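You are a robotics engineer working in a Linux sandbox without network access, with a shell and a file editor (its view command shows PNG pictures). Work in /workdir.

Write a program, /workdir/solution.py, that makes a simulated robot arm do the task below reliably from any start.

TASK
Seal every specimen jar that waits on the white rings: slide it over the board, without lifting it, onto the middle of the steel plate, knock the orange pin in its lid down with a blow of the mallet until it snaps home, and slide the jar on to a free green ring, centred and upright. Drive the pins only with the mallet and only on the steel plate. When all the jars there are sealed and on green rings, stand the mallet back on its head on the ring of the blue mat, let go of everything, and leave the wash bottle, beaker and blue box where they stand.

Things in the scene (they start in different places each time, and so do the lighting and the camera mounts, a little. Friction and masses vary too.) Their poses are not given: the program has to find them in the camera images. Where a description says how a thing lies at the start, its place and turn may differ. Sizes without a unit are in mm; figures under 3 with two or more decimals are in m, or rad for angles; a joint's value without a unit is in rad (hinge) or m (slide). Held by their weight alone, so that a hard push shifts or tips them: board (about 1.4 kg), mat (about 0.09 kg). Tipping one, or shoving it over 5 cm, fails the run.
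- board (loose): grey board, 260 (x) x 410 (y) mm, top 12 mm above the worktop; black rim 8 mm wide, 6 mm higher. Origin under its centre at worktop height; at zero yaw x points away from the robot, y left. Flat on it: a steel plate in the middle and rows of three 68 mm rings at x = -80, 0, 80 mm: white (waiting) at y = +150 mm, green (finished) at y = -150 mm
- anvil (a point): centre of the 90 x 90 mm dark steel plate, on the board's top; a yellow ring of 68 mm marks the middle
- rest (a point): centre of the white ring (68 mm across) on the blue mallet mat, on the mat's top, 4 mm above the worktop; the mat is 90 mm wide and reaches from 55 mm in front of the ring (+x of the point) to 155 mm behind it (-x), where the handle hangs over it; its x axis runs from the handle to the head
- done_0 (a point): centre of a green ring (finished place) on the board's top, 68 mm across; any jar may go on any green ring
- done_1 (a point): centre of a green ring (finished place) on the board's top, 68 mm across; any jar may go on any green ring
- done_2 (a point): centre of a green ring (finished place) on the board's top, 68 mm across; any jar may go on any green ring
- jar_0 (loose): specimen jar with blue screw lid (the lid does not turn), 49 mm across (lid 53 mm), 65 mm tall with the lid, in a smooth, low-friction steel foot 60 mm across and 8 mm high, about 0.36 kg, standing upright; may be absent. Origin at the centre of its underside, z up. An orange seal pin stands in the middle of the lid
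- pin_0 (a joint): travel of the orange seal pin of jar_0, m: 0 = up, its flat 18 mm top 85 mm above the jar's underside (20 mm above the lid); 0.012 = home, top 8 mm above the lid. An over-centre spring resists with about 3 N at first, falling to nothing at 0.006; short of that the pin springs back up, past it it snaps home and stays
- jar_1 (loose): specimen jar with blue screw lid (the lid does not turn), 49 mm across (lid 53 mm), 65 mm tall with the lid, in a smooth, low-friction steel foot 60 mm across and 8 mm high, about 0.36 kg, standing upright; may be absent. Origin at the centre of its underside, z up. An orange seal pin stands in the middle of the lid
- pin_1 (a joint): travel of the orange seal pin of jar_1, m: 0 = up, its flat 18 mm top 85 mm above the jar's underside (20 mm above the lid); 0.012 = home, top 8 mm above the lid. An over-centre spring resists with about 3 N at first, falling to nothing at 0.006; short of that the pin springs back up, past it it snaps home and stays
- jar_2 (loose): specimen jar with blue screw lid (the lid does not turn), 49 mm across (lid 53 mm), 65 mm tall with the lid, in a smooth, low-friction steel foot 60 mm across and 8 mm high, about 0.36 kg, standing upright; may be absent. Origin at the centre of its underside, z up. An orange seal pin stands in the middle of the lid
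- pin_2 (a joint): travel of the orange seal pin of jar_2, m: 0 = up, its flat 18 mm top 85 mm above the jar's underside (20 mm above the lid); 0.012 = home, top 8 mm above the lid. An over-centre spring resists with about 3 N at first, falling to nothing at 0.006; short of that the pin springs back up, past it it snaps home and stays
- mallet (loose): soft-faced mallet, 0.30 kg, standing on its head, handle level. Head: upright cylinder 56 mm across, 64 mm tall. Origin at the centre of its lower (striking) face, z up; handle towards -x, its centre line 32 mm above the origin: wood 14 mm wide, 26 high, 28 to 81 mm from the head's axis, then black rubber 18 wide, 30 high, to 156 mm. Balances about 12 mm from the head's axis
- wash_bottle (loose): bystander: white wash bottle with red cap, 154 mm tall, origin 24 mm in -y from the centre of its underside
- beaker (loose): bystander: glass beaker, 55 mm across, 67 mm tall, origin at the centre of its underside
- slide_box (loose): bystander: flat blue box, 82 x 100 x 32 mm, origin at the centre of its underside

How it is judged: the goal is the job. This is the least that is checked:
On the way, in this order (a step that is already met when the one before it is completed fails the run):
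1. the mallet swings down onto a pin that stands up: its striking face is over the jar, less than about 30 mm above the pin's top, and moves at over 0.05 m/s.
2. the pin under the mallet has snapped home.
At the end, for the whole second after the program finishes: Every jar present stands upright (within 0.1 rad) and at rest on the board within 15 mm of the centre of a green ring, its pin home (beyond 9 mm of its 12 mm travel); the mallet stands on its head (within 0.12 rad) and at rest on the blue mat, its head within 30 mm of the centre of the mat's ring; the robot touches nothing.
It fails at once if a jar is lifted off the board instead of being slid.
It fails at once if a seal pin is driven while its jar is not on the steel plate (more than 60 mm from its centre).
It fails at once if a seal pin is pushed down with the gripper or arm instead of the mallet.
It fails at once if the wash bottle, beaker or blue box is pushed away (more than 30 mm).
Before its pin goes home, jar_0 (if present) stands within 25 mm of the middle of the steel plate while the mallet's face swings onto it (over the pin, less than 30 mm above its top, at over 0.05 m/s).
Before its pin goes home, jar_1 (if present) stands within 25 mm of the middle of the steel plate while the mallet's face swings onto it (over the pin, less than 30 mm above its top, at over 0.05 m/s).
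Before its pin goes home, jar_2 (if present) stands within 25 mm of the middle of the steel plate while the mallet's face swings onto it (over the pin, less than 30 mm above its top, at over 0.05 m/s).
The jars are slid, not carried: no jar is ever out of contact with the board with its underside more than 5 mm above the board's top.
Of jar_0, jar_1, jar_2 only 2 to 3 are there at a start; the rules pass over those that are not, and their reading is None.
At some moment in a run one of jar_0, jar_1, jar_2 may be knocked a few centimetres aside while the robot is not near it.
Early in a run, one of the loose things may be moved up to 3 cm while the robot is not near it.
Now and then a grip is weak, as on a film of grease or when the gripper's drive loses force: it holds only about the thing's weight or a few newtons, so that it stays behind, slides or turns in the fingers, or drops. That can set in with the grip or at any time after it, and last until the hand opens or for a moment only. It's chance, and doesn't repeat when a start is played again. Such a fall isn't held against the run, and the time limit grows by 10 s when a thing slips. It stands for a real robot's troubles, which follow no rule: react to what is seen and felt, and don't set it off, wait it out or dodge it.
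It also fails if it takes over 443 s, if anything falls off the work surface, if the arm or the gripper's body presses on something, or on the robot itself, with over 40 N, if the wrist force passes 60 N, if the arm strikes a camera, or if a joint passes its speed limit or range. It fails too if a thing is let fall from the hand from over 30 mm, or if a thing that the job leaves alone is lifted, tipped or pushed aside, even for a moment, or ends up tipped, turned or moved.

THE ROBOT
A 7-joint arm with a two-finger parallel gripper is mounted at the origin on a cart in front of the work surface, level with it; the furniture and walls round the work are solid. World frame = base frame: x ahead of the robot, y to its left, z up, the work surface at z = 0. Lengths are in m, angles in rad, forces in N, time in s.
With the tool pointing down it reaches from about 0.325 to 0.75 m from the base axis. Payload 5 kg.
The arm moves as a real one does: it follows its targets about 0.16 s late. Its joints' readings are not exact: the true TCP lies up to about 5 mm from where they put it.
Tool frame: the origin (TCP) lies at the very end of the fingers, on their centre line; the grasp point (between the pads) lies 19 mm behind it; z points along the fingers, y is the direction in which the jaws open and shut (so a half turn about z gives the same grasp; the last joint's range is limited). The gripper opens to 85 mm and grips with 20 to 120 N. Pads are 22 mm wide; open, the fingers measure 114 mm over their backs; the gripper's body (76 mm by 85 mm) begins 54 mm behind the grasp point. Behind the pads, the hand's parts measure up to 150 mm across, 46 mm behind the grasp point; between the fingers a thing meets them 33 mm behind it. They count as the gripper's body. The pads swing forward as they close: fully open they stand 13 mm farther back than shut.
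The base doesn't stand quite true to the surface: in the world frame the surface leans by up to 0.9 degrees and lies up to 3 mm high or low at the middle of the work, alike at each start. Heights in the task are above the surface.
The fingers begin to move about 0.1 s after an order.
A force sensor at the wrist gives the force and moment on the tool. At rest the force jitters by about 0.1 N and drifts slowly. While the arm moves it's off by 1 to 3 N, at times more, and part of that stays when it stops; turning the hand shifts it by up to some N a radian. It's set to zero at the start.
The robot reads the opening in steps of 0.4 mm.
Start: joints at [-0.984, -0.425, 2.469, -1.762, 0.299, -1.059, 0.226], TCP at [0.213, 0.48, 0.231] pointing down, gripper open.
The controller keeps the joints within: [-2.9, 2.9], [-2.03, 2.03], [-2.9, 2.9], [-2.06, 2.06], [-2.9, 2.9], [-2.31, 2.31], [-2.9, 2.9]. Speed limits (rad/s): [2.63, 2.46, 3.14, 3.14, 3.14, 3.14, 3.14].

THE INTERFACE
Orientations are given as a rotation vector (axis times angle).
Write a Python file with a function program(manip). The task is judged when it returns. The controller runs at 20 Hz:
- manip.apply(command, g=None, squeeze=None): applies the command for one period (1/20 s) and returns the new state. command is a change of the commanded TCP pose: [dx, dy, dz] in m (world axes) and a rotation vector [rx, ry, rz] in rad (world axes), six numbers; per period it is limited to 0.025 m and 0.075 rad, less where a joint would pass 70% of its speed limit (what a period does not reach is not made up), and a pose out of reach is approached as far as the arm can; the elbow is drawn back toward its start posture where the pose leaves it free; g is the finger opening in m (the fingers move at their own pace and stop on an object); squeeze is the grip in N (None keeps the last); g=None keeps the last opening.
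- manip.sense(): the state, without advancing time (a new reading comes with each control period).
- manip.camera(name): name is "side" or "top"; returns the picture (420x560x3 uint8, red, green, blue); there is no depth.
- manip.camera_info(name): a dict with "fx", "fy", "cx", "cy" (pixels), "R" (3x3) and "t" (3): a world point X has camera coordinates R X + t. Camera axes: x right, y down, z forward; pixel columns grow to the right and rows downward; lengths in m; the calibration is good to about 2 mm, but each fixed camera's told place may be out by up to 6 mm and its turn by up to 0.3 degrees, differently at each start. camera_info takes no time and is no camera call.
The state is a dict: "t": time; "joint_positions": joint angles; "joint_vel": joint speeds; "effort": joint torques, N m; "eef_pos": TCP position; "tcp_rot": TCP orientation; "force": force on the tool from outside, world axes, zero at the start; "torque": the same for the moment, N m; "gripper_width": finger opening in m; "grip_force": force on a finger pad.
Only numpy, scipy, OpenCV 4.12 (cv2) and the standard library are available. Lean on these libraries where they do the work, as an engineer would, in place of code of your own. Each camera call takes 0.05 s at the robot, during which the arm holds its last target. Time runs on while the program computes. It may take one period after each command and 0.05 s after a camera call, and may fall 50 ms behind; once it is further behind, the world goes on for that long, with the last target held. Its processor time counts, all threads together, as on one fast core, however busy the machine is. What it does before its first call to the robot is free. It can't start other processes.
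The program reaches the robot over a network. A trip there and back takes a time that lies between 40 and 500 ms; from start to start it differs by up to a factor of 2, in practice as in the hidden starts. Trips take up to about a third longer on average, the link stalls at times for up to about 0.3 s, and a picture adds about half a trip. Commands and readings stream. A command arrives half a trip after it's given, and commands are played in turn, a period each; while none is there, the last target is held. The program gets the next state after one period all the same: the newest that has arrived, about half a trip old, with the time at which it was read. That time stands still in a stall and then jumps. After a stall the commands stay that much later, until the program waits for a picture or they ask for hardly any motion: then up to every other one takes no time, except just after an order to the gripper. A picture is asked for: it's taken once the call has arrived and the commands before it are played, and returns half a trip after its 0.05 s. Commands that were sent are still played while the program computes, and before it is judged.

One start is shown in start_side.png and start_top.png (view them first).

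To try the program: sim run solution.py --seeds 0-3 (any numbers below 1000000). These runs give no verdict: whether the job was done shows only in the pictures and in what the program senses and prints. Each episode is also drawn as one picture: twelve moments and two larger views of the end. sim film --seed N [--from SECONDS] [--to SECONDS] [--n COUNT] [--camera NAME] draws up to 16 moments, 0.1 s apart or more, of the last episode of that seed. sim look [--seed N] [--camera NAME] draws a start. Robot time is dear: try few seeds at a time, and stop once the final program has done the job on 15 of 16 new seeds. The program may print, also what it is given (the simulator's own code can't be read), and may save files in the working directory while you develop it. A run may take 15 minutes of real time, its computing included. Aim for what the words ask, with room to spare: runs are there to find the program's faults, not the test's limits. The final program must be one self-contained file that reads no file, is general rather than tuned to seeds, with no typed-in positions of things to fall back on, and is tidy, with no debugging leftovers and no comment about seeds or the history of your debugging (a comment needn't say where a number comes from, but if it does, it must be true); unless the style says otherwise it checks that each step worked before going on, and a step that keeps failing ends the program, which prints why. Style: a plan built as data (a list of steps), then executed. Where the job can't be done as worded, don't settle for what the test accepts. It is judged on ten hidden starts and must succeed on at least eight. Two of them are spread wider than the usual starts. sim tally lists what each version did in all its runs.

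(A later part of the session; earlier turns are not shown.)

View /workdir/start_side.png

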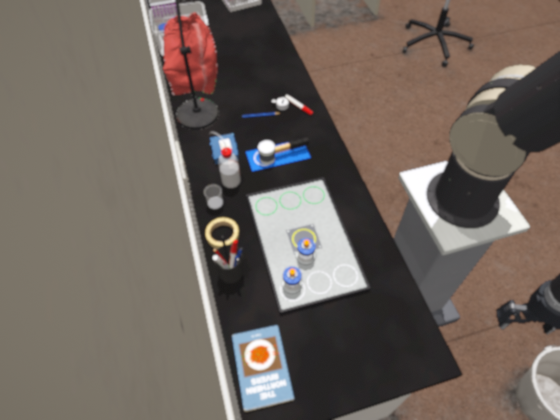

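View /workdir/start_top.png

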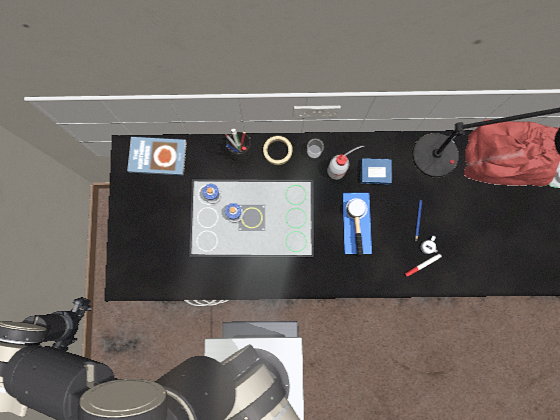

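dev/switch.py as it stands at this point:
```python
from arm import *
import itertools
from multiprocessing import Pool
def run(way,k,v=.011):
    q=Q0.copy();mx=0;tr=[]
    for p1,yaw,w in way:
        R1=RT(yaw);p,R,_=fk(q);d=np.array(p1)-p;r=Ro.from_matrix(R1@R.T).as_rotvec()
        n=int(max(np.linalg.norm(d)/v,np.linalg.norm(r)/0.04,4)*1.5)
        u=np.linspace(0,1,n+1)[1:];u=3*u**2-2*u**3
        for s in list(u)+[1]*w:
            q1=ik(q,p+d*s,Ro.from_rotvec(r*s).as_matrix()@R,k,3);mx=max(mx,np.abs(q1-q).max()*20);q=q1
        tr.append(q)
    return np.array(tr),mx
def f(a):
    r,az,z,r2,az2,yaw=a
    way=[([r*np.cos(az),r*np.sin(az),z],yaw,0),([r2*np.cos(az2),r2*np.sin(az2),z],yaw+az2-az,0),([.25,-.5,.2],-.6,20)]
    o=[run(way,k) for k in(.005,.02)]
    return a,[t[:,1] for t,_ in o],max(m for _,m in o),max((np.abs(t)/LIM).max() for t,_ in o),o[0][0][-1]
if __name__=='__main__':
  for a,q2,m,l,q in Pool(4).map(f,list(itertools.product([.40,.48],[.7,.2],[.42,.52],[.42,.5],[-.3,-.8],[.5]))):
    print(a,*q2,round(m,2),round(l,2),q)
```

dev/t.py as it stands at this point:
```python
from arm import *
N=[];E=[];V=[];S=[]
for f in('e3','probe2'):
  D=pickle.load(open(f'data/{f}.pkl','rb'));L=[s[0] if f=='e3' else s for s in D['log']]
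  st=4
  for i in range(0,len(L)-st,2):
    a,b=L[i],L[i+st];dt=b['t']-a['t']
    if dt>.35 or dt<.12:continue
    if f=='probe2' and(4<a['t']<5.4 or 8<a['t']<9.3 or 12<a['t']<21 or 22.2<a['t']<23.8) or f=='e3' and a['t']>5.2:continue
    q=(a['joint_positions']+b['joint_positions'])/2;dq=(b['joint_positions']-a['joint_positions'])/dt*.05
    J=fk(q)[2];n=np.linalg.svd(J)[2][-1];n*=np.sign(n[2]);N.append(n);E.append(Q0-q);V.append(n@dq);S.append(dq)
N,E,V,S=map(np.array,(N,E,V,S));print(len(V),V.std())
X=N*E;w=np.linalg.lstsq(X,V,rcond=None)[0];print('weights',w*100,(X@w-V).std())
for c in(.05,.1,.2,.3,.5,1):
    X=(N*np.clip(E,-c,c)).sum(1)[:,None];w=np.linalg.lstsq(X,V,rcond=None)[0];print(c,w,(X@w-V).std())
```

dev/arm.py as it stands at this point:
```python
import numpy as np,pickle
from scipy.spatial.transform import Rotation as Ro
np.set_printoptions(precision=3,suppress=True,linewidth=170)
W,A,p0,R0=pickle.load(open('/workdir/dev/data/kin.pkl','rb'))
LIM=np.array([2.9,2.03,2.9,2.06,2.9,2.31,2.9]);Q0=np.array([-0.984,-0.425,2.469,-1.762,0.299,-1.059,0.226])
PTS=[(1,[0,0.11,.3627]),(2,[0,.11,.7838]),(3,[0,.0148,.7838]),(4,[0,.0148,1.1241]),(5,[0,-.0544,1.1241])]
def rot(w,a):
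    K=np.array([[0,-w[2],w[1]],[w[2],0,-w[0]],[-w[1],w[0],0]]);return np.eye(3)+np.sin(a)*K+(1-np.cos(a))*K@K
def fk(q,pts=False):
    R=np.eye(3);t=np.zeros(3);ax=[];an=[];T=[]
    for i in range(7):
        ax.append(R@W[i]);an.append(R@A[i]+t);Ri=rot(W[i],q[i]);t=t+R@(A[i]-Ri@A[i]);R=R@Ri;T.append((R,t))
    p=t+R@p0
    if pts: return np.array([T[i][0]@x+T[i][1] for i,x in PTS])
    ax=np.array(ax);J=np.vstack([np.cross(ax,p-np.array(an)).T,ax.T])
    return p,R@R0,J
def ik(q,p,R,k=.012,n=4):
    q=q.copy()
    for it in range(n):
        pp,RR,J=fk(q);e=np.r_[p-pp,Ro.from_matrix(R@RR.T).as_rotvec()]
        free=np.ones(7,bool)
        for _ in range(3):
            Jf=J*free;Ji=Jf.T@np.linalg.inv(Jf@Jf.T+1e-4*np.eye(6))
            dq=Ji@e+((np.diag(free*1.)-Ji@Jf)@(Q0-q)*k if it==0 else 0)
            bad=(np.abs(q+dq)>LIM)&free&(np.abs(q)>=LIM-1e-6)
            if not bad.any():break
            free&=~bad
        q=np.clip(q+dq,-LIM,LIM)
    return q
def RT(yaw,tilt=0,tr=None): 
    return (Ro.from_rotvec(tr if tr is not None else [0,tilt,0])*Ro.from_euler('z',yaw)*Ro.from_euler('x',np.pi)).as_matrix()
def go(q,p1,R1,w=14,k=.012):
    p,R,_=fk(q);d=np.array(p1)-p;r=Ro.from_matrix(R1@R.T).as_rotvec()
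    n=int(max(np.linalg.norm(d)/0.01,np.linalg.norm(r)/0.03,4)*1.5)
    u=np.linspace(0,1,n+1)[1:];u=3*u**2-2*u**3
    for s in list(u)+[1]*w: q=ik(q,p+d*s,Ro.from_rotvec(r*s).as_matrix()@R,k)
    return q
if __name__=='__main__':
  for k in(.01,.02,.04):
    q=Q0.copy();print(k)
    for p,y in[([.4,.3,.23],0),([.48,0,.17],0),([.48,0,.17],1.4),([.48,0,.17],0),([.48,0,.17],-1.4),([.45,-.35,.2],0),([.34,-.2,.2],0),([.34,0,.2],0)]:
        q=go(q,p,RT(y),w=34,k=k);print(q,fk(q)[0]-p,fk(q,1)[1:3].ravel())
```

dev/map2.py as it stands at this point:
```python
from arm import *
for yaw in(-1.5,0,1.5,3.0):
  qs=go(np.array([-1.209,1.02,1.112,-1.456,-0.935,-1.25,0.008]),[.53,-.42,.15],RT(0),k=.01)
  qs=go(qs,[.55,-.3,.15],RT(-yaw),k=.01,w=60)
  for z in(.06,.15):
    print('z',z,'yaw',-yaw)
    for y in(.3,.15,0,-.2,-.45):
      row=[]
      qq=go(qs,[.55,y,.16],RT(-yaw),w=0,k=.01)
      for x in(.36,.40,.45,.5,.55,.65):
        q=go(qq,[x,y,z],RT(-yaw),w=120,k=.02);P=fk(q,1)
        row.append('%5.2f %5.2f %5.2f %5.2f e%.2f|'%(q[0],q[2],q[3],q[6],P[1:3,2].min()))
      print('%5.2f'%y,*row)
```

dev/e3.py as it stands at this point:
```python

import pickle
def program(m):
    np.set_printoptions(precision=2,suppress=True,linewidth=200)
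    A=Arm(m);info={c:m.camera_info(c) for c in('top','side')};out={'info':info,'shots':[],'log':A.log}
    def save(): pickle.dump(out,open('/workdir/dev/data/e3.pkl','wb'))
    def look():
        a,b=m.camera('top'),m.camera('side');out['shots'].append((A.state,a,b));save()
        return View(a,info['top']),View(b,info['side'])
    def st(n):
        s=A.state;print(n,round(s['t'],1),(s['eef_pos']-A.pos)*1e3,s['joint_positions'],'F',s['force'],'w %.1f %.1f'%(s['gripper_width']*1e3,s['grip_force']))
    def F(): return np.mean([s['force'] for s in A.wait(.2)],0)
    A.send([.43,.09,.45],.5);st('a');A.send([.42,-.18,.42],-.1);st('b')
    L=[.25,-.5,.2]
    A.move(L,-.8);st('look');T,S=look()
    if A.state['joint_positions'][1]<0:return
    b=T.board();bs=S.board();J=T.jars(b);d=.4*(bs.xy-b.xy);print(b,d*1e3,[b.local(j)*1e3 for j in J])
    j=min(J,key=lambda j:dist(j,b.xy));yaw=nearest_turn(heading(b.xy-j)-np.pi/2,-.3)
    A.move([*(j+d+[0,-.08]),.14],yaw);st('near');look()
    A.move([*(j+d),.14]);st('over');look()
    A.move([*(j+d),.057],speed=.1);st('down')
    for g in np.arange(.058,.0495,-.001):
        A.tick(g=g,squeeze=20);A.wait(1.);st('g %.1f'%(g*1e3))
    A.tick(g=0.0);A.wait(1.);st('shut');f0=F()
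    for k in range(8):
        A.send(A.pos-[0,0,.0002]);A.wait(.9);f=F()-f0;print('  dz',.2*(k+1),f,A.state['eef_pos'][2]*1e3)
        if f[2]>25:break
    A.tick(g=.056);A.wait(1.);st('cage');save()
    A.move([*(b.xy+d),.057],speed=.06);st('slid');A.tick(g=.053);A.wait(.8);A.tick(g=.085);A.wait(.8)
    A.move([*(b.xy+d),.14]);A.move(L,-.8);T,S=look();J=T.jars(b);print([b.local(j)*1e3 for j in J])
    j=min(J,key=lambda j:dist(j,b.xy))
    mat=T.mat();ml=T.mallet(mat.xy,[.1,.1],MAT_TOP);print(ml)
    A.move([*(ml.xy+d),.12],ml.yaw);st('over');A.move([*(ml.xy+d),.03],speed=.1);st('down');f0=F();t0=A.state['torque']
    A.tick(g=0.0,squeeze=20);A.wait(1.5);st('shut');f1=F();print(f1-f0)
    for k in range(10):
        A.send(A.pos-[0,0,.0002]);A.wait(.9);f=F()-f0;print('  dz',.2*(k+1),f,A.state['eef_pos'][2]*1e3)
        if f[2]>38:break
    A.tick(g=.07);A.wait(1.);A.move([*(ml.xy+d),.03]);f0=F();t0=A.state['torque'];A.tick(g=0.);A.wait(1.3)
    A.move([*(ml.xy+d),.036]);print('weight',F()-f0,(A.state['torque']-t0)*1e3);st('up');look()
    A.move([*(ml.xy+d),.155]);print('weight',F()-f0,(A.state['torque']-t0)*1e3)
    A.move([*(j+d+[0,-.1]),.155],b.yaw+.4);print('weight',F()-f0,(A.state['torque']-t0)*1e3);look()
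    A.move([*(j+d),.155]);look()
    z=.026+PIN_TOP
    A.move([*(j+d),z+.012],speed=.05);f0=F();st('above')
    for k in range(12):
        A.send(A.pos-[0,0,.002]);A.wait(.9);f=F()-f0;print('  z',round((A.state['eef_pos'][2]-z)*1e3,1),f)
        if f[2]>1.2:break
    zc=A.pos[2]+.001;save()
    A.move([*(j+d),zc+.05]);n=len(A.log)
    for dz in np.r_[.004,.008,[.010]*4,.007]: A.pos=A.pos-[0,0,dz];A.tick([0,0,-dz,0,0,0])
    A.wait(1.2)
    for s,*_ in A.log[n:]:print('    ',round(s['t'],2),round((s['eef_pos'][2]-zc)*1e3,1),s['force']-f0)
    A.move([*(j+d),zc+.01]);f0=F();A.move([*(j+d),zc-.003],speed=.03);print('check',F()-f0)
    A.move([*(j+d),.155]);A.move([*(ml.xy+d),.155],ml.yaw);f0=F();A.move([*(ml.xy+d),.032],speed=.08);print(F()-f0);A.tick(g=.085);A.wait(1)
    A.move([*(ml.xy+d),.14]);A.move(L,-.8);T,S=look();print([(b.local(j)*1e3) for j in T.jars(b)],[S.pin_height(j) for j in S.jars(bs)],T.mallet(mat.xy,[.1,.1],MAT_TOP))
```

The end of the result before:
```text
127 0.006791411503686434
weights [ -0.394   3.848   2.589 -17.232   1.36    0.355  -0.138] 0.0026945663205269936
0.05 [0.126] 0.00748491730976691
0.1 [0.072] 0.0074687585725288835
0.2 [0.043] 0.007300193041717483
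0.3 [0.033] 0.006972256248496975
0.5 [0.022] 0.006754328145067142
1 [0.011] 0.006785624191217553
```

```bash
cd /workdir/dev; cat >> t.py <<'E'
X=np.c_[N*E,(N*S)[:,:6]];w=np.linalg.lstsq(X,V,rcond=None)[0];print('both',w[:7]*100,w[7:],(X@w-V).std())
X=np.c_[N*E,N];w=np.linalg.lstsq(X,V,rcond=None)[0];print('offs',w[:7]*100,w[7:]*100,(X@w-V).std())
for sub in([1,2],[0,1,2],[1,2,3],[2],[1],[0,1,2,3],[1,2,4],[1,2,3,4,5]):
    X=(N*E)[:,sub];w=np.linalg.lstsq(X,V,rcond=None)[0];print(sub,w*100,(X@w-V).std())
# elbow position pull
e0=fk(Q0,1)
print(e0)
E
python3 t.py; python3 - <<'E'
import sys;sys.path.insert(0,'/workdir/dev')
from arm import *
for q in([-1.32,-0.47,2.21,-1.85,0.43,-1.05,0.71],[-2.04,-0.44,2.42,-2.,0.39,-0.84,0.16],[-2.28,-0.33,2.81,-2.,0.14,-0.84,-0.95],[-2.02,-0.47,2.38,-1.99,0.43,-0.85,0.11],[-1.96,-0.77,2.02,-1.92,0.84,-1.01,1.08],[-2.62,-0.96,2.56,-1.68,0.74,-0.74,-1.43],[-2.65,-0.92,2.64,-1.69,0.65,-0.7,-1.35],[-2.69,-0.91,2.73,-1.69,0.56,-0.65,-1.27]):
    q=np.array(q);n=np.linalg.svd(fk(q)[2])[2][-1];n*=np.sign(n[2]);print(n*(Q0-q),(n@(Q0-q)).round(3))
E
```

```text
127 0.006791411503686434
weights [ -0.394   3.848   2.589 -17.232   1.36    0.355  -0.138] 0.0026945663205269936
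0.05 [0.126] 0.00748491730976691
0.1 [0.072] 0.0074687585725288835
0.2 [0.043] 0.007300193041717483
0.3 [0.033] 0.006972256248496975
0.5 [0.022] 0.006754328145067142
1 [0.011] 0.006785624191217553
both [-0.527  5.466 -0.031 -9.17   0.224 -6.105 -0.413] [0.241 0.692 0.145 2.263 0.325 0.172] 0.001479850861490548
offs [-0.879  8.182 -3.475 -9.782  3.225  9.576 -0.114] [  4.179  -2.999   0.977 -13.127  14.485   1.147  15.71 ] 0.0022553505531949024
[1, 2] [5.346 1.284] 0.003359691636318888
[0, 1, 2] [-0.731  4.193  2.366] 0.0028907388553589372
[1, 2, 3] [  5.383   2.782 -18.567] 0.0030611440321753752
[2] [-0.772] 0.006776931696444421
[1] [5.285] 0.0034411698649861916
[0, 1, 2, 3] [ -0.618   4.396   3.184 -12.203] 0.002762105561962729
[1, 2, 4] [4.518 0.385 1.294] 0.003280230099378339
[1, 2, 3, 4, 5] [  4.23    1.809 -23.697   1.924  -0.191] 0.0028335759611152244
[[ 0.092  0.061  0.363]
 [-0.004  0.206  0.746]
 [ 0.088  0.202  0.771]
 [ 0.145  0.493  0.604]
 [ 0.212  0.48   0.604]]
[-0.045  0.017  0.134 -0.007  0.065 -0.001 -0.266] -0.103
[-0.263  0.004  0.027 -0.013  0.044 -0.016  0.037] -0.181
[-0.645 -0.008 -0.237  0.015 -0.052  0.011  0.455] -0.461
[-0.221  0.014  0.047 -0.015  0.065 -0.02   0.066] -0.065
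[ 0.016  0.154  0.183 -0.015  0.273 -0.016 -0.44 ] 0.156
[-0.301  0.136 -0.043  0.004  0.265 -0.068  0.849] 0.842
[-0.337  0.111 -0.081  0.004  0.214 -0.063  0.833] 0.681
[-0.368  0.093 -0.12   0.004  0.163 -0.057  0.811] 0.526
```

```bash
cd /workdir/dev; sed -i '/^X=N\*E;/,$d' t.py; cat >> t.py <<'E'
Q=Q0-E
G=np.array([(fk(q+1e-5*n,1)-fk(q,1))/1e-5 for q,n in zip(Q,N)]);P=np.array([fk(q,1) for q in Q]);P0=fk(Q0,1)
post=(N*E).sum(1)
def reg(n,*c):
    X=np.column_stack(c);w=np.linalg.lstsq(X,V,rcond=None)[0];print(n,w*100,round((X@w-V).std(),5))
for k in(1,2,3):
    reg(f'z{k}',post,G[:,k,2]);reg(f'zz{k}',post,G[:,k,2]*(P0[k,2]-P[:,k,2]));reg(f'p{k}',post,(G[:,k]*(P0[k]-P[:,k])).sum(1))
    reg(f'xyz{k}',post,G[:,k])
for pw in(1,3,5,7):reg(f'lim{pw}',post,-(N*(Q/LIM)**pw).sum(1))
reg('q2',post,N[:,1]*E[:,1]);reg('q2',post,N[:,1]*E[:,1],N[:,0]*E[:,0]);reg('q2',post,N[:,1]*E[:,1],N[:,0]*E[:,0],N[:,6]*E[:,6])
reg('w',post,N[:,1]*E[:,1],N[:,0]*E[:,0],N[:,6]*E[:,6],(N*S)[:,0],(N*S)[:,1])
E
python3 t.py
```

```text
127 0.006791411503686434
z1 [-0.025 11.416] 0.0068
zz1 [ 0.243 54.063] 0.00728
p1 [-0.243 40.222] 0.00346
xyz1 [-0.341  0.412  6.982 17.722] 0.0032
z2 [-0.399 19.727] 0.00313
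zz2 [ -0.459 249.542] 0.007
p2 [ 0.417 24.132] 0.00473
xyz2 [-0.363  0.641  1.297 20.491] 0.00293
z3 [ 0.699 78.109] 0.00697
zz3 [   0.733 1929.064] 0.00731
p3 [ 0.135 52.398] 0.00742
xyz3 [ 0.203 -7.92  24.927 16.55 ] 0.00548
lim1 [ 1.013 -1.166] 0.0077
lim3 [ 0.805 -1.479] 0.00745
lim5 [ 0.772 -1.993] 0.00745
lim7 [ 0.773 -2.733] 0.00739
q2 [-0.096  5.367] 0.00342
q2 [ 0.319  3.515 -0.911] 0.00307
q2 [ 1.226  1.989 -1.801 -1.251] 0.00292
w [ 0.943  2.398 -1.313 -0.94  12.106 66.424] 0.0019
```

```bash
cd /workdir/dev; sed -i '/^for k in(1,2,3)/,$d' t.py; cat >> t.py <<'E'
import itertools
res=[]
for m in itertools.product([0,1],repeat=7):
  if not any(m):continue
  for c in(.1,.2,.3,.5,9):
    x=(N*np.clip(E,-c,c))@np.array(m);w=x@V/(x@x);res.append(((x*w-V).std(),m,c,w))
for r in sorted(res)[:8]:print(r)
E
python3 t.py
cat > fitc.py <<'E'
from arm import *
from scipy.optimize import least_squares
# simulate commanded stream with weighted pinv + weighted pull, compare to measured q at same TCP (lag-shifted)
def simu(D,f,n,x):
    C=[l[1] for l in D['log']] if f=='e3' else D['cmd']
    q=Q0.copy();p,R,_=fk(q);o=[]
    Wi=np.exp(x[7:14])
    for c in C[:n]:
        p=p+c[:3];R=Ro.from_rotvec(c[3:]).as_matrix()@R
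        for it in range(2):
            pp,RR,J=fk(q);e=np.r_[p-pp,Ro.from_matrix(R@RR.T).as_rotvec()]
            Ji=(Wi[:,None]*J.T)@np.linalg.inv((J*Wi)@J.T+1e-5*np.eye(6))
            q=q+Ji@e+((np.eye(7)-Ji@J)@(x[:7]*(Q0-q)) if it==0 else 0)
        o.append(np.r_[q,p])
    return np.array(o)
DS=[(pickle.load(open(f'data/{f}.pkl','rb')),f,n) for f,n in(('e3',104),('probe2',166))]
def res(x):
    r=[]
    for D,f,n in DS:
        o=simu(D,f,n,x);L=[l[0] if f=='e3' else l for l in D['log']]
        for i in range(10,n,4):
            s=L[i];lo=max(0,i-16);j=lo+np.argmin(np.linalg.norm(o[lo:i+1,7:]-s['eef_pos'],axis=1)+1e-4*np.abs(np.arange(lo,i+1)-i+8))
            d=o[j,:7]-s['joint_positions'];nn=np.linalg.svd(fk(s['joint_positions'])[2])[2][-1];r.append(d@nn*np.sign(nn[2]))
    return np.r_[r,x[7:]*.02]
r=least_squares(lambda y:res(np.r_[y,np.zeros(7)]),np.full(7,.01),max_nfev=12,x_scale=.01);print(r.x,r.fun.std())
r=least_squares(res,np.r_[r.x,np.zeros(7)],max_nfev=12,x_scale=np.r_[[.01]*7,[.3]*7]);print(r.x,r.fun.std())
E
OMP_NUM_THREADS=1 python3 fitc.py
```

```text
127 0.006791411503686434
(np.float64(0.003212574618113752), (0, 1, 0, 0, 1, 1, 0), 9, np.float64(0.02663327914867972))
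(np.float64(0.0033047469777271778), (0, 1, 0, 1, 1, 1, 0), 9, np.float64(0.02652993707487553))
(np.float64(0.003393731182925457), (0, 1, 0, 0, 1, 1, 0), 0.5, np.float64(0.030867948066673916))
(np.float64(0.0034411698649861916), (0, 1, 0, 0, 0, 0, 0), 9, np.float64(0.052853164515739175))
(np.float64(0.00346036470111216), (0, 1, 0, 0, 0, 0, 0), 0.5, np.float64(0.06750465244096679))
(np.float64(0.003503473524522835), (0, 1, 0, 0, 0, 1, 0), 0.5, np.float64(0.048505427496560324))
(np.float64(0.003529379037373783), (0, 1, 0, 1, 1, 1, 0), 0.5, np.float64(0.03064889015487075))
(np.float64(0.0035453988403449945), (0, 1, 1, 0, 0, 1, 0), 9, np.float64(0.03884218589725555))
[-0.002  0.032  0.05  -0.073  0.021  0.03   0.005] 0.009138543165942021
[-0.004  0.019  0.085  0.048  0.03   0.094  0.009 -0.265  0.108  0.191  0.049 -0.027  0.092 -0.134] 0.007215798412405152
```

```bash
cd /workdir/dev; python3 - <<'E'
s=open('arm.py').read()
s=s.replace("@(Q0-q)*k if","@((Q0-q)*k) if").replace("def ik(q,p,R,k=.012,n=4)","K1=np.array([0,.03,.03,.03,.03,.03,0]);K2=np.array([-0.002,0.032,0.05,-0.073,0.021,0.03,0.005])\ndef ik(q,p,R,k=K1,n=3)").replace("w=14,k=.012","w=14,k=K1").replace("for k in(.01,.02,.04)","for k in(K1,K2)").replace("w=34","w=14")
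open('arm.py','w').write(s)
E
python3 arm.py; sed -i 's/,k=.01//; s/,k=.02//; s/for yaw in(-1.5,0,1.5,3.0)/for yaw in(0,)/; s/for z in(.06,.15)/for z in(.06,.15,.22)/' map2.py; python3 map2.py
cat > switch.py <<'E'
from arm import *
import itertools
from multiprocessing import Pool
def run(way,k,v=.015):
    q=Q0.copy();mx=0;tr=[]
    for p1,yaw,w in way:
        R1=RT(yaw);p,R,_=fk(q);d=np.array(p1)-p;r=Ro.from_matrix(R1@R.T).as_rotvec()
        n=int(max(np.linalg.norm(d)/v,np.linalg.norm(r)/0.045,4)*1.57)
        u=(1-np.cos(np.linspace(0,np.pi,n+1)[1:]))/2
        for s in list(u)+[1]*w:
            q1=ik(q,p+d*s,Ro.from_rotvec(r*s).as_matrix()@R,k,2);mx=max(mx,np.abs(q1-q).max()*20);q=q1
        tr.append(q)
    return np.array(tr),mx
def f(seed):
    g=np.random.default_rng(seed)
    a=g.uniform([.3,-.3,.2,.3,-1,.15,-1,-1.5],[.55,1.1,.6,.6,.5,.55,2,1.5])
    r,az,z,r2,az2,z2,y1,y2=a
    way=[([r*np.cos(az),r*np.sin(az),z],y1,0),([r2*np.cos(az2),r2*np.sin(az2),z2],y2,0),([.4,-.35,.16],-.6,30)]
    t,m=run(way,K1)
    if t[-1,1]<0 or m>2.2 or t[-1,2]>1.9:return None
    o=[(t,m)]+[run(way,k) for k in(K2,K1*2,K1*.5)]
    return a,np.array([t[-1,1] for t,_ in o]),max(m for _,m in o),o[0][0]
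if __name__=='__main__':
  for r in Pool(4).map(f,range(700)):
    if r and r[1].min()>0 and r[2]<2.5:print(r[0],r[1],round(r[2],2));print('      ',*r[3])
E
OMP_NUM_THREADS=1 python3 switch.py
```

```text
[0.   0.03 0.03 0.03 0.03 0.03 0.  ]
[-1.345 -0.417  2.285 -1.856  0.364 -1.034  0.792] [ 0.  0. -0.] [0.07  0.191 0.748 0.145 0.141 0.777]
[-2.073 -0.414  2.486 -2.002  0.338 -0.833  0.223] [ 0. -0. -0.] [0.179 0.095 0.748 0.219 0.012 0.772]
[-2.18  -0.356  2.668 -2.005  0.217 -0.829 -1.034] [ 0. -0. -0.] [ 0.175  0.057  0.758  0.221 -0.025  0.773]
[-2.003 -0.504  2.321 -1.984  0.486 -0.859  0.052] [ 0. -0. -0.] [0.186 0.138 0.732 0.219 0.056 0.765]
[-1.982 -0.557  2.25  -1.971  0.563 -0.881  1.366] [ 0. -0.  0.] [0.19  0.159 0.72  0.22  0.078 0.76 ]
[-2.9   -0.629  2.456 -1.612  0.441 -1.061 -0.569] [-0.  0.  0.] [ 0.267 -0.048  0.703  0.237 -0.132  0.739]
[-2.445 -1.165  1.5   -2.06   1.179 -1.442 -1.353] [ 0. -0.  0.] [0.368 0.163 0.529 0.335 0.144 0.617]
[-2.38  -1.776  0.838 -2.06   1.395 -2.31  -1.289] [ 0.004 -0.     0.003] [0.375 0.205 0.277 0.341 0.261 0.347]
[-0.002  0.032  0.05  -0.073  0.021  0.03   0.005]
[-1.356 -0.401  2.312 -1.859  0.343 -1.03   0.817] [ 0.  0. -0.] [0.073 0.184 0.75  0.15  0.135 0.778]
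[-2.087 -0.403  2.512 -2.004  0.318 -0.831  0.246] [-0.  0.  0.] [0.178 0.089 0.75  0.219 0.006 0.772]
[-2.178 -0.356  2.666 -2.005  0.218 -0.829 -1.036] [-0.  0.  0.] [ 0.175  0.057  0.757  0.221 -0.025  0.773]
[-2.031 -0.459  2.394 -1.994  0.415 -0.844  0.133] [-0.  0.  0.] [0.182 0.118 0.74  0.219 0.035 0.769]
[-1.989 -0.536  2.277 -1.977  0.533 -0.871  1.4  ] [-0.  0.  0.] [0.189 0.151 0.725 0.22  0.069 0.762]
[-2.9   -0.629  2.456 -1.612  0.441 -1.061 -0.569] [-0.  0.  0.] [ 0.267 -0.048  0.703  0.237 -0.132  0.739]
[-2.445 -1.165  1.5   -2.06   1.179 -1.442 -1.353] [ 0. -0.  0.] [0.368 0.163 0.529 0.335 0.144 0.617]
[-2.38  -1.776  0.838 -2.06   1.395 -2.31  -1.289] [ 0.004 -0.     0.003] [0.375 0.205 0.277 0.341 0.261 0.347]
z 0.06 yaw 0
 0.30  0.40  0.54 -2.06  1.23 e0.70|  0.13  0.83 -2.06  1.35 e0.68| -0.21  1.29 -2.05  1.53 e0.60| -0.18  1.23 -1.88  1.40 e0.58| -0.15  1.19 -1.69  1.27 e0.56| -0.05  1.16 -1.23  1.02 e0.49|
 0.15  0.56 -0.04 -2.06  0.50 e0.72|  0.32  0.22 -2.06  0.68 e0.72| -0.01  0.59 -2.06  0.89 e0.70| -0.39  1.08 -2.06  1.13 e0.65| -0.48  1.25 -1.93  1.15 e0.59| -0.35  1.16 -1.50  0.92 e0.53|
 0.00  0.33 -0.23 -2.06 -0.09 e0.71|  0.11  0.03 -2.06  0.16 e0.72| -0.18  0.39 -2.06  0.44 e0.71| -0.51  0.83 -2.06  0.71 e0.68| -0.78  1.28 -2.01  0.92 e0.60| -0.61  1.17 -1.58  0.73 e0.54|
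-0.20 -0.46  0.11 -2.06 -0.27 e0.72| -0.63  0.37 -2.06 -0.04 e0.71| -0.88  0.76 -2.06  0.25 e0.68| -1.18  1.30 -2.05  0.56 e0.60| -1.07  1.23 -1.87  0.50 e0.58| -0.85  1.16 -1.43  0.37 e0.52|
-0.45 -1.63  1.24 -1.90 -0.03 e0.59| -1.53  1.21 -1.80 -0.02 e0.57| -1.42  1.18 -1.65 -0.03 e0.55| -1.30  1.16 -1.47 -0.05 e0.53| -1.18  1.16 -1.26 -0.09 e0.49| -0.92  1.74 -0.56 -0.35 e0.35|
z 0.15 yaw 0
 0.30  0.13  0.89 -2.06  1.21 e0.74| -0.16  1.25 -2.06  1.34 e0.71| -0.31  1.46 -1.98  1.42 e0.65| -0.26  1.38 -1.81  1.33 e0.63| -0.21  1.32 -1.63  1.23 e0.60| -0.07  1.27 -1.15  0.99 e0.52|
 0.15  0.39  0.18 -2.06  0.61 e0.76|  0.09  0.50 -2.06  0.70 e0.75| -0.29  0.95 -2.06  0.86 e0.73| -0.65  1.50 -2.05  1.14 e0.66| -0.56  1.41 -1.87  1.07 e0.63| -0.39  1.28 -1.44  0.89 e0.57|
 0.00  0.21 -0.07 -2.06  0.12 e0.76| -0.08  0.27 -2.06  0.25 e0.76| -0.43  0.71 -2.06  0.43 e0.74| -0.80  1.25 -2.06  0.70 e0.71| -0.87  1.44 -1.94  0.83 e0.65| -0.66  1.30 -1.52  0.69 e0.58|
-0.20 -0.67  0.37 -2.06 -0.22 e0.76| -0.88  0.68 -2.06 -0.05 e0.75| -1.16  1.16 -2.06  0.23 e0.72| -1.28  1.47 -1.99  0.46 e0.65| -1.14  1.38 -1.81  0.44 e0.62| -0.89  1.28 -1.37  0.34 e0.55|
-0.45 -1.71  1.40 -1.84 -0.10 e0.63| -1.60  1.36 -1.74 -0.08 e0.61| -1.47  1.31 -1.58 -0.07 e0.59| -1.34  1.28 -1.41 -0.08 e0.56| -1.20  1.27 -1.19 -0.12 e0.53| -0.70  1.65 -0.06 -0.64 e0.41|
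z 0.22 yaw 0
 0.30 -0.32  1.46 -2.06  1.25 e0.76| -0.46  1.69 -2.02  1.40 e0.71| -0.38  1.57 -1.88  1.35 e0.68| -0.31  1.48 -1.72  1.28 e0.65| -0.24  1.41 -1.54  1.19 e0.62| -0.06  1.35 -1.03  0.95 e0.54|
 0.15  0.06  0.55 -2.06  0.64 e0.78| -0.28  0.93 -2.06  0.70 e0.77| -0.74  1.54 -2.06  0.92 e0.75| -0.74  1.62 -1.95  1.05 e0.70| -0.62  1.51 -1.77  1.01 e0.66| -0.41  1.37 -1.34  0.86 e0.59|
 0.00 -0.10  0.28 -2.06  0.20 e0.78| -0.42  0.65 -2.06  0.27 e0.78| -0.84  1.20 -2.06  0.43 e0.77| -1.10  1.69 -2.02  0.76 e0.71| -0.94  1.55 -1.85  0.76 e0.68| -0.68  1.38 -1.43  0.66 e0.60|
-0.20 -1.02  0.77 -2.06 -0.21 e0.77| -1.28  1.17 -2.06 -0.04 e0.77| -1.55  1.72 -2.04  0.33 e0.72| -1.36  1.58 -1.89  0.38 e0.68| -1.19  1.48 -1.71  0.39 e0.65| -0.90  1.36 -1.26  0.31 e0.57|
-0.45 -1.77  1.50 -1.75 -0.15 e0.66| -1.65  1.45 -1.64 -0.12 e0.64| -1.50  1.40 -1.49 -0.11 e0.61| -1.35  1.36 -1.31 -0.11 e0.58| -1.19  1.35 -1.07 -0.15 e0.54| -0.81  1.74 -0.23 -0.55 e0.46|
[ 0.497  0.867  0.419  0.592 -0.645  0.409 -0.805  0.167] [0.565 0.668 0.576 0.528] 1.3
       [-0.926 -0.349  1.897 -1.447  0.33  -1.579  1.797] [-1.447  0.538  1.62  -1.228 -0.569 -1.889 -0.183] [-1.633  0.565  1.474 -1.995 -0.619 -1.165  0.698]
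[ 0.378  0.863  0.345  0.493 -0.629  0.44  -0.367  1.096] [0.567 0.669 0.576 0.518] 1.48
       [-0.519 -0.494  1.314 -1.906  0.485 -1.395  1.036] [-1.643  0.104  1.422 -1.434 -0.104 -1.692 -1.33 ] [-1.635  0.567  1.478 -1.996 -0.621 -1.166  0.7  ]
[ 0.45   0.451  0.456  0.499 -0.534  0.488 -0.65   0.486] [0.569 0.668 0.576 0.533] 1.59
       [-1.067 -0.311  1.56  -1.464  0.313 -1.675  1.176] [-1.664  0.172  1.688 -1.291 -0.178 -1.867 -0.513] [-1.636  0.569  1.481 -1.997 -0.622 -1.168  0.702]
[ 0.412  1.048  0.456  0.552 -0.153  0.258 -0.939 -0.079] [0.57  0.674 0.577 0.538] 1.42
       [-0.472 -0.459  1.363 -1.519  0.453 -1.709  1.873] [-1.103  0.481  1.561 -1.767 -0.49  -1.392  0.63 ] [-1.639  0.57   1.486 -1.997 -0.624 -1.17   0.704]
[ 0.302  0.444  0.368  0.498 -0.891  0.543 -0.962  0.822] [0.568 0.668 0.576 0.521] 1.93
       [-0.804 -0.591  1.023 -1.963  0.497 -1.522  1.069] [-1.812  0.246  1.587 -1.04  -0.284 -2.088 -1.19 ] [-1.636  0.568  1.48  -1.996 -0.622 -1.168  0.702]
[ 0.465  0.525  0.245  0.526 -0.614  0.318 -0.416  0.579] [0.565 0.669 0.576 0.536] 1.32
       [-1.241 -0.376  2.023 -1.951  0.389 -1.054  1.027] [-1.713  0.344  1.704 -1.733 -0.343 -1.463 -0.542] [-1.632  0.565  1.473 -1.995 -0.619 -1.164  0.697]
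[ 0.482  0.729  0.35   0.325  0.485  0.441  0.449 -1.235] [0.561 0.665 0.576 0.522] 2.24
       [-0.879 -0.132  1.947 -1.728  0.126 -1.366  0.597] [-0.892 -0.586  1.044 -1.708  0.506 -1.733  1.393] [-1.627  0.561  1.464 -1.993 -0.615 -1.161  0.692]
[ 0.34   0.797  0.288  0.313  0.491  0.476 -0.256 -0.997] [0.565 0.666 0.576 0.535] 1.9
       [-0.882 -0.897  1.296 -2.06   0.857 -1.464  0.399] [-0.97  -0.628  0.999 -1.608  0.543 -1.863  1.098] [-1.632  0.565  1.472 -1.995 -0.619 -1.164  0.697]
```

```bash
cd /workdir/dev; cat > sw2.py <<'E'
from switch import *
def g(a):
    p1,y1,p2,y2=a
    way=[(p1,y1,0),(p2,y2,0),([.27,-.48,.16],-.6,30)]
    o=[run(way,k) for k in(K1,K2,K1*2,K1*3,K1*.4)]
    return a,np.array([t[-1,1] for t,_ in o]),round(max(m for _,m in o),2),np.array([t[1,2] for t,_ in o]),np.array([t[1,1] for t,_ in o]),o[0][0][0]
for r in Pool(4).map(g,list(itertools.product([(.2,.36,.45),(.25,.35,.4),(.3,.3,.45)],[-.6,-1.0],[(.55,-.1,.3),(.5,-.25,.35),(.5,-.3,.25)],[0,.5]))):print(*r)
E
OMP_NUM_THREADS=1 python3 sw2.py
```

```text
((0.2, 0.36, 0.45), -0.6, (0.55, -0.1, 0.3), 0) [0.616 0.721 0.618 0.51  0.571] 116.0 [1.579 1.71  1.646 2.453 1.353] [ 0.461  0.521  0.489 -0.452  0.402] [-0.437 -0.45   1.36  -1.54   0.442 -1.689  1.556]
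((0.2, 0.36, 0.45), -0.6, (0.55, -0.1, 0.3), 0.5) [0.611 0.718 0.618 0.618 0.554] 5.81 [1.575 1.717 1.65  1.648 1.327] [0.46  0.525 0.491 0.49  0.398] [-0.437 -0.45   1.36  -1.54   0.442 -1.689  1.556]
((0.2, 0.36, 0.45), -0.6, (0.5, -0.25, 0.35), 0) [0.613 0.719 0.618 0.623 0.546] 63.45 [1.559 1.725 1.68  2.418 1.187] [ 0.412  0.477  0.456 -0.424  0.357] [-0.437 -0.45   1.36  -1.54   0.442 -1.689  1.556]
((0.2, 0.36, 0.45), -0.6, (0.5, -0.25, 0.35), 0.5) [0.607 0.716 0.617 0.617 0.531] 45.27 [1.55  1.728 1.683 2.458 1.158] [ 0.409  0.478  0.457 -0.412  0.356] [-0.437 -0.45   1.36  -1.54   0.442 -1.689  1.556]
((0.2, 0.36, 0.45), -0.6, (0.5, -0.3, 0.25), 0) [0.609 0.719 0.618 1.589 0.542] 98.26 [1.472 1.638 1.542 2.534 1.166] [ 0.567  0.644  0.596 -0.561  0.495] [-0.437 -0.45   1.36  -1.54   0.442 -1.689  1.556]
((0.2, 0.36, 0.45), -0.6, (0.5, -0.3, 0.25), 0.5) [0.603 0.716 0.617 0.618 0.531] 4.5 [1.47  1.647 1.546 1.539 1.147] [0.566 0.649 0.597 0.594 0.492] [-0.437 -0.45   1.36  -1.54   0.442 -1.689  1.556]
((0.2, 0.36, 0.45), -1.0, (0.55, -0.1, 0.3), 0) [0.616 0.721 0.618 2.03  0.572] 116.0 [1.577 1.713 1.649 2.441 1.356] [ 0.46   0.523  0.491 -0.456  0.402] [-0.459 -0.467  1.361 -1.537  0.46  -1.695  1.939]
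((0.2, 0.36, 0.45), -1.0, (0.55, -0.1, 0.3), 0.5) [0.611 0.718 0.618 0.618 0.554] 2.91 [1.573 1.72  1.654 1.648 1.331] [0.459 0.527 0.493 0.49  0.398] [-0.459 -0.467  1.361 -1.537  0.46  -1.695  1.939]
((0.2, 0.36, 0.45), -1.0, (0.5, -0.25, 0.35), 0) [0.613 0.719 0.618 0.623 0.545] 63.46 [1.553 1.725 1.682 2.41  1.182] [ 0.41   0.477  0.457 -0.427  0.356] [-0.459 -0.467  1.361 -1.537  0.46  -1.695  1.939]
((0.2, 0.36, 0.45), -1.0, (0.5, -0.25, 0.35), 0.5) [0.606 0.716 0.617 0.618 0.531] 2.97 [1.544 1.729 1.685 1.684 1.155] [0.408 0.479 0.458 0.458 0.356] [-0.459 -0.467  1.361 -1.537  0.46  -1.695  1.939]
((0.2, 0.36, 0.45), -1.0, (0.5, -0.3, 0.25), 0) [ 0.609  0.719  0.618 -0.697  0.542] 98.3 [1.471 1.641 1.546 2.527 1.168] [ 0.567  0.646  0.597 -0.564  0.495] [-0.459 -0.467  1.361 -1.537  0.46  -1.695  1.939]
((0.2, 0.36, 0.45), -1.0, (0.5, -0.3, 0.25), 0.5) [0.603 0.716 0.617 0.618 0.532] 3.21 [1.47  1.651 1.549 1.541 1.149] [0.566 0.651 0.599 0.595 0.493] [-0.459 -0.467  1.361 -1.537  0.46  -1.695  1.939]
((0.25, 0.35, 0.4), -0.6, (0.55, -0.1, 0.3), 0) [0.616 0.721 0.618 0.622 0.584] 44.96 [1.61  1.719 1.649 2.455 1.458] [ 0.473  0.527  0.491 -0.451  0.424] [-0.566 -0.428  1.471 -1.656  0.426 -1.534  1.478]
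((0.25, 0.35, 0.4), -0.6, (0.55, -0.1, 0.3), 0.5) [ 0.611  0.719  0.618 -2.03   0.565] 76.87 [1.609 1.729 1.655 2.445 1.437] [ 0.473  0.532  0.493 -0.455  0.418] [-0.566 -0.428  1.471 -1.656  0.426 -1.534  1.478]
((0.25, 0.35, 0.4), -0.6, (0.5, -0.25, 0.35), 0) [0.614 0.719 0.618 0.623 0.558] 63.44 [1.597 1.736 1.683 2.42  1.302] [ 0.424  0.482  0.457 -0.424  0.364] [-0.566 -0.428  1.471 -1.656  0.426 -1.534  1.478]
((0.25, 0.35, 0.4), -0.6, (0.5, -0.25, 0.35), 0.5) [0.607 0.716 0.617 1.252 0.541] 53.38 [1.59  1.741 1.686 2.433 1.275] [ 0.422  0.485  0.458 -0.42   0.362] [-0.566 -0.428  1.471 -1.656  0.426 -1.534  1.478]
((0.25, 0.35, 0.4), -0.6, (0.5, -0.3, 0.25), 0) [0.61  0.719 0.618 1.589 0.555] 98.27 [1.499 1.645 1.545 2.534 1.274] [ 0.577  0.648  0.597 -0.561  0.512] [-0.566 -0.428  1.471 -1.656  0.426 -1.534  1.478]
((0.25, 0.35, 0.4), -0.6, (0.5, -0.3, 0.25), 0.5) [0.604 0.716 0.617 1.059 0.542] 82.82 [1.5   1.656 1.549 2.546 1.258] [ 0.578  0.654  0.599 -0.557  0.509] [-0.566 -0.428  1.471 -1.656  0.426 -1.534  1.478]
((0.25, 0.35, 0.4), -1.0, (0.55, -0.1, 0.3), 0) [ 0.616  0.721  0.618 -0.136  0.585] 65.9 [1.611 1.724 1.654 2.463 1.468] [ 0.474  0.529  0.493 -0.449  0.426] [-0.592 -0.453  1.472 -1.652  0.45  -1.541  1.855]
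((0.25, 0.35, 0.4), -1.0, (0.55, -0.1, 0.3), 0.5) [0.611 0.719 0.618 0.618 0.566] 2.98 [1.611 1.734 1.659 1.65  1.448] [0.474 0.535 0.495 0.491 0.421] [-0.592 -0.453  1.472 -1.652  0.45  -1.541  1.855]
((0.25, 0.35, 0.4), -1.0, (0.5, -0.25, 0.35), 0) [0.614 0.719 0.618 0.623 0.558] 63.42 [1.593 1.737 1.685 2.425 1.301] [ 0.423  0.483  0.458 -0.422  0.364] [-0.592 -0.453  1.472 -1.652  0.45  -1.541  1.855]
((0.25, 0.35, 0.4), -1.0, (0.5, -0.25, 0.35), 0.5) [0.607 0.716 0.617 0.618 0.541] 2.58 [1.587 1.743 1.688 1.685 1.275] [0.421 0.486 0.46  0.458 0.362] [-0.592 -0.453  1.472 -1.652  0.45  -1.541  1.855]
((0.25, 0.35, 0.4), -1.0, (0.5, -0.3, 0.25), 0) [0.61  0.719 0.618 1.589 0.556] 98.26 [1.501 1.649 1.548 2.54  1.28 ] [ 0.578  0.65   0.598 -0.559  0.513] [-0.592 -0.453  1.472 -1.652  0.45  -1.541  1.855]
((0.25, 0.35, 0.4), -1.0, (0.5, -0.3, 0.25), 0.5) [0.604 0.716 0.617 0.618 0.542] 3.42 [1.502 1.66  1.553 1.542 1.265] [0.579 0.657 0.6   0.595 0.51 ] [-0.592 -0.453  1.472 -1.652  0.45  -1.541  1.855]
((0.3, 0.3, 0.45), -0.6, (0.55, -0.1, 0.3), 0) [ 0.617  0.721  0.618 -0.227  0.588] 116.0 [1.623 1.725 1.653 2.456 1.492] [ 0.479  0.53   0.492 -0.451  0.432] [-0.702 -0.396  1.415 -1.523  0.394 -1.675  1.344]
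((0.3, 0.3, 0.45), -0.6, (0.55, -0.1, 0.3), 0.5) [0.612 0.719 0.618 0.618 0.569] 3.02 [1.624 1.735 1.66  1.649 1.475] [0.479 0.536 0.495 0.49  0.428] [-0.702 -0.396  1.415 -1.523  0.394 -1.675  1.344]
((0.3, 0.3, 0.45), -0.6, (0.5, -0.25, 0.35), 0) [0.614 0.719 0.618 0.623 0.564] 63.43 [1.612 1.74  1.685 2.421 1.351] [ 0.429  0.484  0.458 -0.424  0.37 ] [-0.702 -0.396  1.415 -1.523  0.394 -1.675  1.344]
((0.3, 0.3, 0.45), -0.6, (0.5, -0.25, 0.35), 0.5) [0.608 0.716 0.617 0.618 0.546] 6.11 [1.607 1.746 1.689 1.682 1.328] [0.428 0.487 0.46  0.457 0.367] [-0.702 -0.396  1.415 -1.523  0.394 -1.675  1.344]
((0.3, 0.3, 0.45), -0.6, (0.5, -0.3, 0.25), 0) [0.61  0.719 0.618 1.589 0.56 ] 98.27 [1.511 1.648 1.547 2.535 1.312] [ 0.582  0.65   0.598 -0.561  0.52 ] [-0.702 -0.396  1.415 -1.523  0.394 -1.675  1.344]
((0.3, 0.3, 0.45), -0.6, (0.5, -0.3, 0.25), 0.5) [0.604 0.716 0.617 0.626 0.546] 70.23 [1.513 1.66  1.552 2.534 1.301] [ 0.583  0.656  0.6   -0.561  0.517] [-0.702 -0.396  1.415 -1.523  0.394 -1.675  1.344]
((0.3, 0.3, 0.45), -1.0, (0.55, -0.1, 0.3), 0) [ 0.617  0.721  0.618 -1.284  0.59 ] 99.07 [1.626 1.731 1.658 2.477 1.508] [ 0.48   0.533  0.495 -0.444  0.437] [-0.729 -0.419  1.418 -1.519  0.416 -1.68   1.723]
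((0.3, 0.3, 0.45), -1.0, (0.55, -0.1, 0.3), 0.5) [0.612 0.719 0.618 0.618 0.571] 3.56 [1.63  1.743 1.665 1.654 1.495] [0.482 0.54  0.498 0.493 0.433] [-0.729 -0.419  1.418 -1.519  0.416 -1.68   1.723]
((0.3, 0.3, 0.45), -1.0, (0.5, -0.25, 0.35), 0) [0.614 0.719 0.618 0.623 0.564] 63.44 [1.61  1.742 1.688 2.419 1.355] [ 0.429  0.485  0.459 -0.424  0.37 ] [-0.729 -0.419  1.418 -1.519  0.416 -1.68   1.723]
((0.3, 0.3, 0.45), -1.0, (0.5, -0.25, 0.35), 0.5) [0.608 0.716 0.617 0.618 0.547] 2.96 [1.606 1.749 1.692 1.687 1.333] [0.427 0.489 0.461 0.459 0.367] [-0.729 -0.419  1.418 -1.519  0.416 -1.68   1.723]
((0.3, 0.3, 0.45), -1.0, (0.5, -0.3, 0.25), 0) [0.61  0.719 0.618 1.589 0.561] 98.27 [1.514 1.653 1.551 2.538 1.322] [ 0.583  0.653  0.599 -0.56   0.522] [-0.729 -0.419  1.418 -1.519  0.416 -1.68   1.723]
((0.3, 0.3, 0.45), -1.0, (0.5, -0.3, 0.25), 0.5) [0.605 0.716 0.617 0.618 0.547] 3.31 [1.517 1.665 1.556 1.544 1.312] [0.585 0.659 0.602 0.596 0.52 ] [-0.729 -0.419  1.418 -1.519  0.416 -1.68   1.723]
```

```bash
cd /workdir/dev; python3 - <<'E'
s=open('e3.py').read()
s=s.replace("A.send([.43,.09,.45],.5);st('a');A.send([.42,-.18,.42],-.1);st('b')","A.send([.25,.35,.4],-1.);st('a');A.send([.55,-.1,.3],.5);A.settle();st('b');save()\n    if A.state['joint_positions'][1]<0:return")
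s=s.replace("L=[.25,-.5,.2]","L=[.25,-.5,.16]").replace("L,-.8","L,-.6")
open('e3.py','w').write(s)
E
cat p1_vision.py p2_arm.py e3.py > exp3.py; cd ..; sim run dev/exp3.py --seeds 0
```

```text
seed 0: ran (119.44 s, 1.64 s of it while the program computed)
  peaks (forces smoothed over 0.04 s; joint_speed as a share of its limit): {'wrist_N': 46.15, 'joint_speed': 0.39}
  printed:
    a 3.6 [-2.55  6.19 -8.16] [-0.6  -0.46  1.5  -1.66  0.46 -1.52  1.76] F [ 1.19 -5.06 -1.27] w 85.4 0.0
    b 7.8 [0.13 0.25 0.42] [-1.14  0.47  1.61 -1.66 -0.47 -1.51  0.  ] F [ 1.95 -0.58 -0.09] w 85.4 0.0
    look 11.8 [0.07 0.24 0.24] [-1.88  0.58  1.28 -1.86 -0.6  -1.17  0.21] F [ 2.26 -3.92 -0.2 ] w 85.4 0.0
    Pose(xy=array([ 0.53, -0.08]), yaw=np.float64(-0.22269114544216473)) [-1.4   4.11] [array([-25.34,  48.75]), array([ 71.22, 148.59])]
    near 17.4 [0.01 0.22 0.24] [-0.93  0.51  1.17 -1.97 -0.55 -1.03  0.24] F [ 2.18 -1.66 -0.03] w 85.4 0.0
    over 20.2 [ 0.03 -0.29  0.26] [-0.79  0.48  1.17 -2.   -0.53 -1.01  0.39] F [ 2.04 -1.33  0.13] w 85.4 0.0
    down 23.6 [ 0.22 -0.11  0.6 ] [-0.65  0.63  0.96 -2.04 -0.71 -0.84  0.47] F [ 2.12 -1.33 -0.09] w 85.4 0.0
    g 58.0 24.7 [-0.    0.25  0.24] [-0.65  0.63  0.96 -2.04 -0.71 -0.84  0.47] F [ 2.1  -1.45 -0.15] w 57.8 0.0
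    g 57.0 25.8 [0.   0.25 0.24] [-0.65  0.63  0.96 -2.04 -0.71 -0.84  0.47] F [ 2.17 -1.38 -0.15] w 57.1 0.0
    g 56.0 26.8 [0.   0.26 0.24] [-0.65  0.63  0.96 -2.04 -0.71 -0.84  0.47] F [ 2.08 -1.53 -0.21] w 55.9 0.0
    g 55.0 27.9 [-0.    0.25  0.24] [-0.65  0.63  0.96 -2.04 -0.71 -0.84  0.47] F [ 2.09 -1.48 -0.22] w 55.2 0.0
    g 54.0 28.9 [0.01 0.22 0.24] [-0.65  0.63  0.96 -2.04 -0.71 -0.84  0.47] F [ 2.34 -2.13  0.58] w 54.1 0.3
    g 53.0 30.0 [0.02 0.24 0.24] [-0.65  0.63  0.96 -2.04 -0.71 -0.84  0.47] F [ 1.95 -1.26  0.4 ] w 52.9 0.3
    g 52.0 31.0 [0.05 0.24 0.27] [-0.65  0.63  0.96 -2.04 -0.71 -0.84  0.47] F [-1.84 -0.71 18.82] w 52.2 14.9
    g 51.0 32.1 [0.05 0.24 0.27] [-0.65  0.63  0.96 -2.04 -0.71 -0.84  0.47] F [-2.35 -0.55 21.85] w 52.2 17.3
    g 50.0 33.2 [0.05 0.23 0.28] [-0.65  0.63  0.96 -2.04 -0.71 -0.84  0.47] F [-2.3  -0.52 21.89] w 52.2 17.3
    shut 34.3 [0.05 0.23 0.28] [-0.65  0.63  0.96 -2.04 -0.71 -0.84  0.47] F [-2.36 -0.59 21.84] w 52.2 17.3
      dz 0.2 [-1.04 -0.8   1.25] 57.26470735153599
      dz 0.4 [-1.8   0.49  4.  ] 57.243834777784045
      dz 0.6000000000000001 [-2.67  0.79  7.4 ] 57.22071548648312
      dz 0.8 [-5.02  1.41 15.8 ] 57.158680597371365
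      dz 1.0 [-4.01  1.4  18.16] 57.01849759987114
      dz 1.2000000000000002 [-3.79  1.76 20.46] 56.875083631686124
      dz 1.4000000000000001 [-3.94  1.03 21.2 ] 56.701827578359826
      dz 1.6 [-4.08  1.14 23.53] 56.55357091868726
    cage 46.5 [-0.07  0.39  0.04] [-0.64  0.63  0.96 -2.04 -0.71 -0.84  0.48] F [ 2.11 -1.4   0.08] w 55.9 0.0
    slid 48.7 [0.04 0.48 0.3 ] [-0.73  0.66  0.96 -1.98 -0.71 -0.88  0.36] F [ 2.01 -0.88 -0.62] w 55.9 0.3
    [array([ 12.44, 144.91]), array([-0.7,  1.2])]
    Pose(xy=array([ 0.47, -0.39]), yaw=np.float64(0.09139822683081637))
    over 60.9 [-0.06  0.35 -0.05] [-1.43  0.78  1.32 -1.76 -0.8  -1.26  0.  ] F [ 2.52 -2.12  0.05] w 85.0 0.0
    down 63.2 [-0.09  0.05  0.4 ] [-1.37  0.91  1.18 -1.8  -0.95 -1.12  0.06] F [ 2.36 -1.61  0.14] w 85.0 0.0
    shut 65.0 [0.1  0.12 0.49] [-1.36  0.91  1.17 -1.8  -0.94 -1.11  0.05] F [ 0.78 -1.34  7.7 ] w 55.6 20.7
    [-1.52  0.36  7.44]
      dz 0.2 [-3.02  1.78 13.6 ] 30.45145755979898
      dz 0.4 [-4.67  3.29 19.95] 30.417632023815013
      dz 0.6000000000000001 [-6.56  5.14 26.36] 30.383493837295326
      dz 0.8 [-7.82  6.49 32.12] 30.350454652318742
      dz 1.0 [-9.71  7.79 38.96] 30.31645169814631
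    weight [-0.15  0.12 -3.05] [ 17.63 -45.06   5.98]
    up 76.8 [0.05 0.48 0.17] [-1.35  0.89  1.16 -1.79 -0.92 -1.12  0.05] F [ 2.16 -1.72 -2.84] w 55.6 21.8
    weight [ 0.08  0.03 -3.05] [ 18.59 -57.65  -2.45]
    weight [ 0.05  0.17 -2.98] [ 17.55 -51.43   5.45]
    above 89.0 [0.1  0.2  0.44] [-1.01  0.61  1.4  -2.   -0.67 -1.12  0.51] F [ 2.16 -1.34 -2.85] w 55.6 21.8
      z 10.2 [-0.05  0.01 -0.05]
      z 8.2 [-0.09 -0.21  0.08]
      z 6.2 [ 0.04 -0.2   0.14]
      z 4.2 [-0.01 -0.82  3.  ]
         96.56 50.3 [ 0.02 -0.24 -0.2 ]
         96.6 50.3 [-0.1  -0.26 -0.2 ]
         96.66 50.3 [-0.01 -0.24 -0.12]
         96.71 50.3 [ 0.01 -0.21 -0.13]
         96.75 50.3 [-0.11 -0.19 -0.  ]
         96.79 50.3 [ 0.04 -0.22 -0.13]
         96.83 50.3 [-0.06 -0.24 -0.19]
         96.9 50.3 [-0.1  -0.31 -0.08]
         96.93 50.3 [-0.12 -0.54 -0.09]
         97.0 49.6 [-0.66 -0.21  1.27]
         97.05 46.7 [ 0.1  -0.05  1.76]
         97.1 40.8 [ 0.77 -0.37  1.42]
         97.12 36.9 [ 0.55 -0.46  0.6 ]
         97.2 22.8 [-0.46 -0.27  0.84]
         97.25 12.4 [1.51 0.04 0.61]
         97.31 1.2 [-0.94  0.09 -0.42]
         97.35 -4.9 [0.7  0.29 0.86]
         97.39 -8.7 [ 0.13  0.68 -1.01]
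         97.44 -10.7 [ 0.55  0.63 -1.  ]
         97.5 -10.3 [ 0.06  0.13 -0.06]
         97.54 -9.3 [ 0.7   0.09 -0.09]
         97.6 -7.6 [-0.2  -0.85  0.3 ]
         97.66 -6.3 [0.19 0.01 0.15]
         97.68 -6.0 [ 0.29 -0.11  0.62]
         97.75 -5.9 [ 0.22 -0.23  0.26]
         97.8 -6.3 [ 0.15 -0.5   0.28]
         97.85 -6.9 [ 0.23 -0.42 -0.11]
         97.88 -7.3 [ 0.52 -0.28 -0.2 ]
         97.96 -8.3 [ 0.52 -0.06 -0.02]
         98.01 -8.8 [ 0.36 -0.1  -0.24]
         98.05 -9.0 [ 0.64  0.17 -0.19]
    check [ 0.5   0.13 -0.06]
    [-0.23 -0.19 -0.24]
    [array([ 12.47, 144.91]), array([-0.66,  1.17])] [(np.float64(0.007017898769065394), np.float32(217.3736)), (np.float64(0.015051721033798506), np.float32(314.50598))] Pose(xy=array([ 0.47, -0.38]), yaw=np.float64(0.12449796368717092))
seed 0 drawn, picture: /workdir/pics/film_20_0.png
1 run
```

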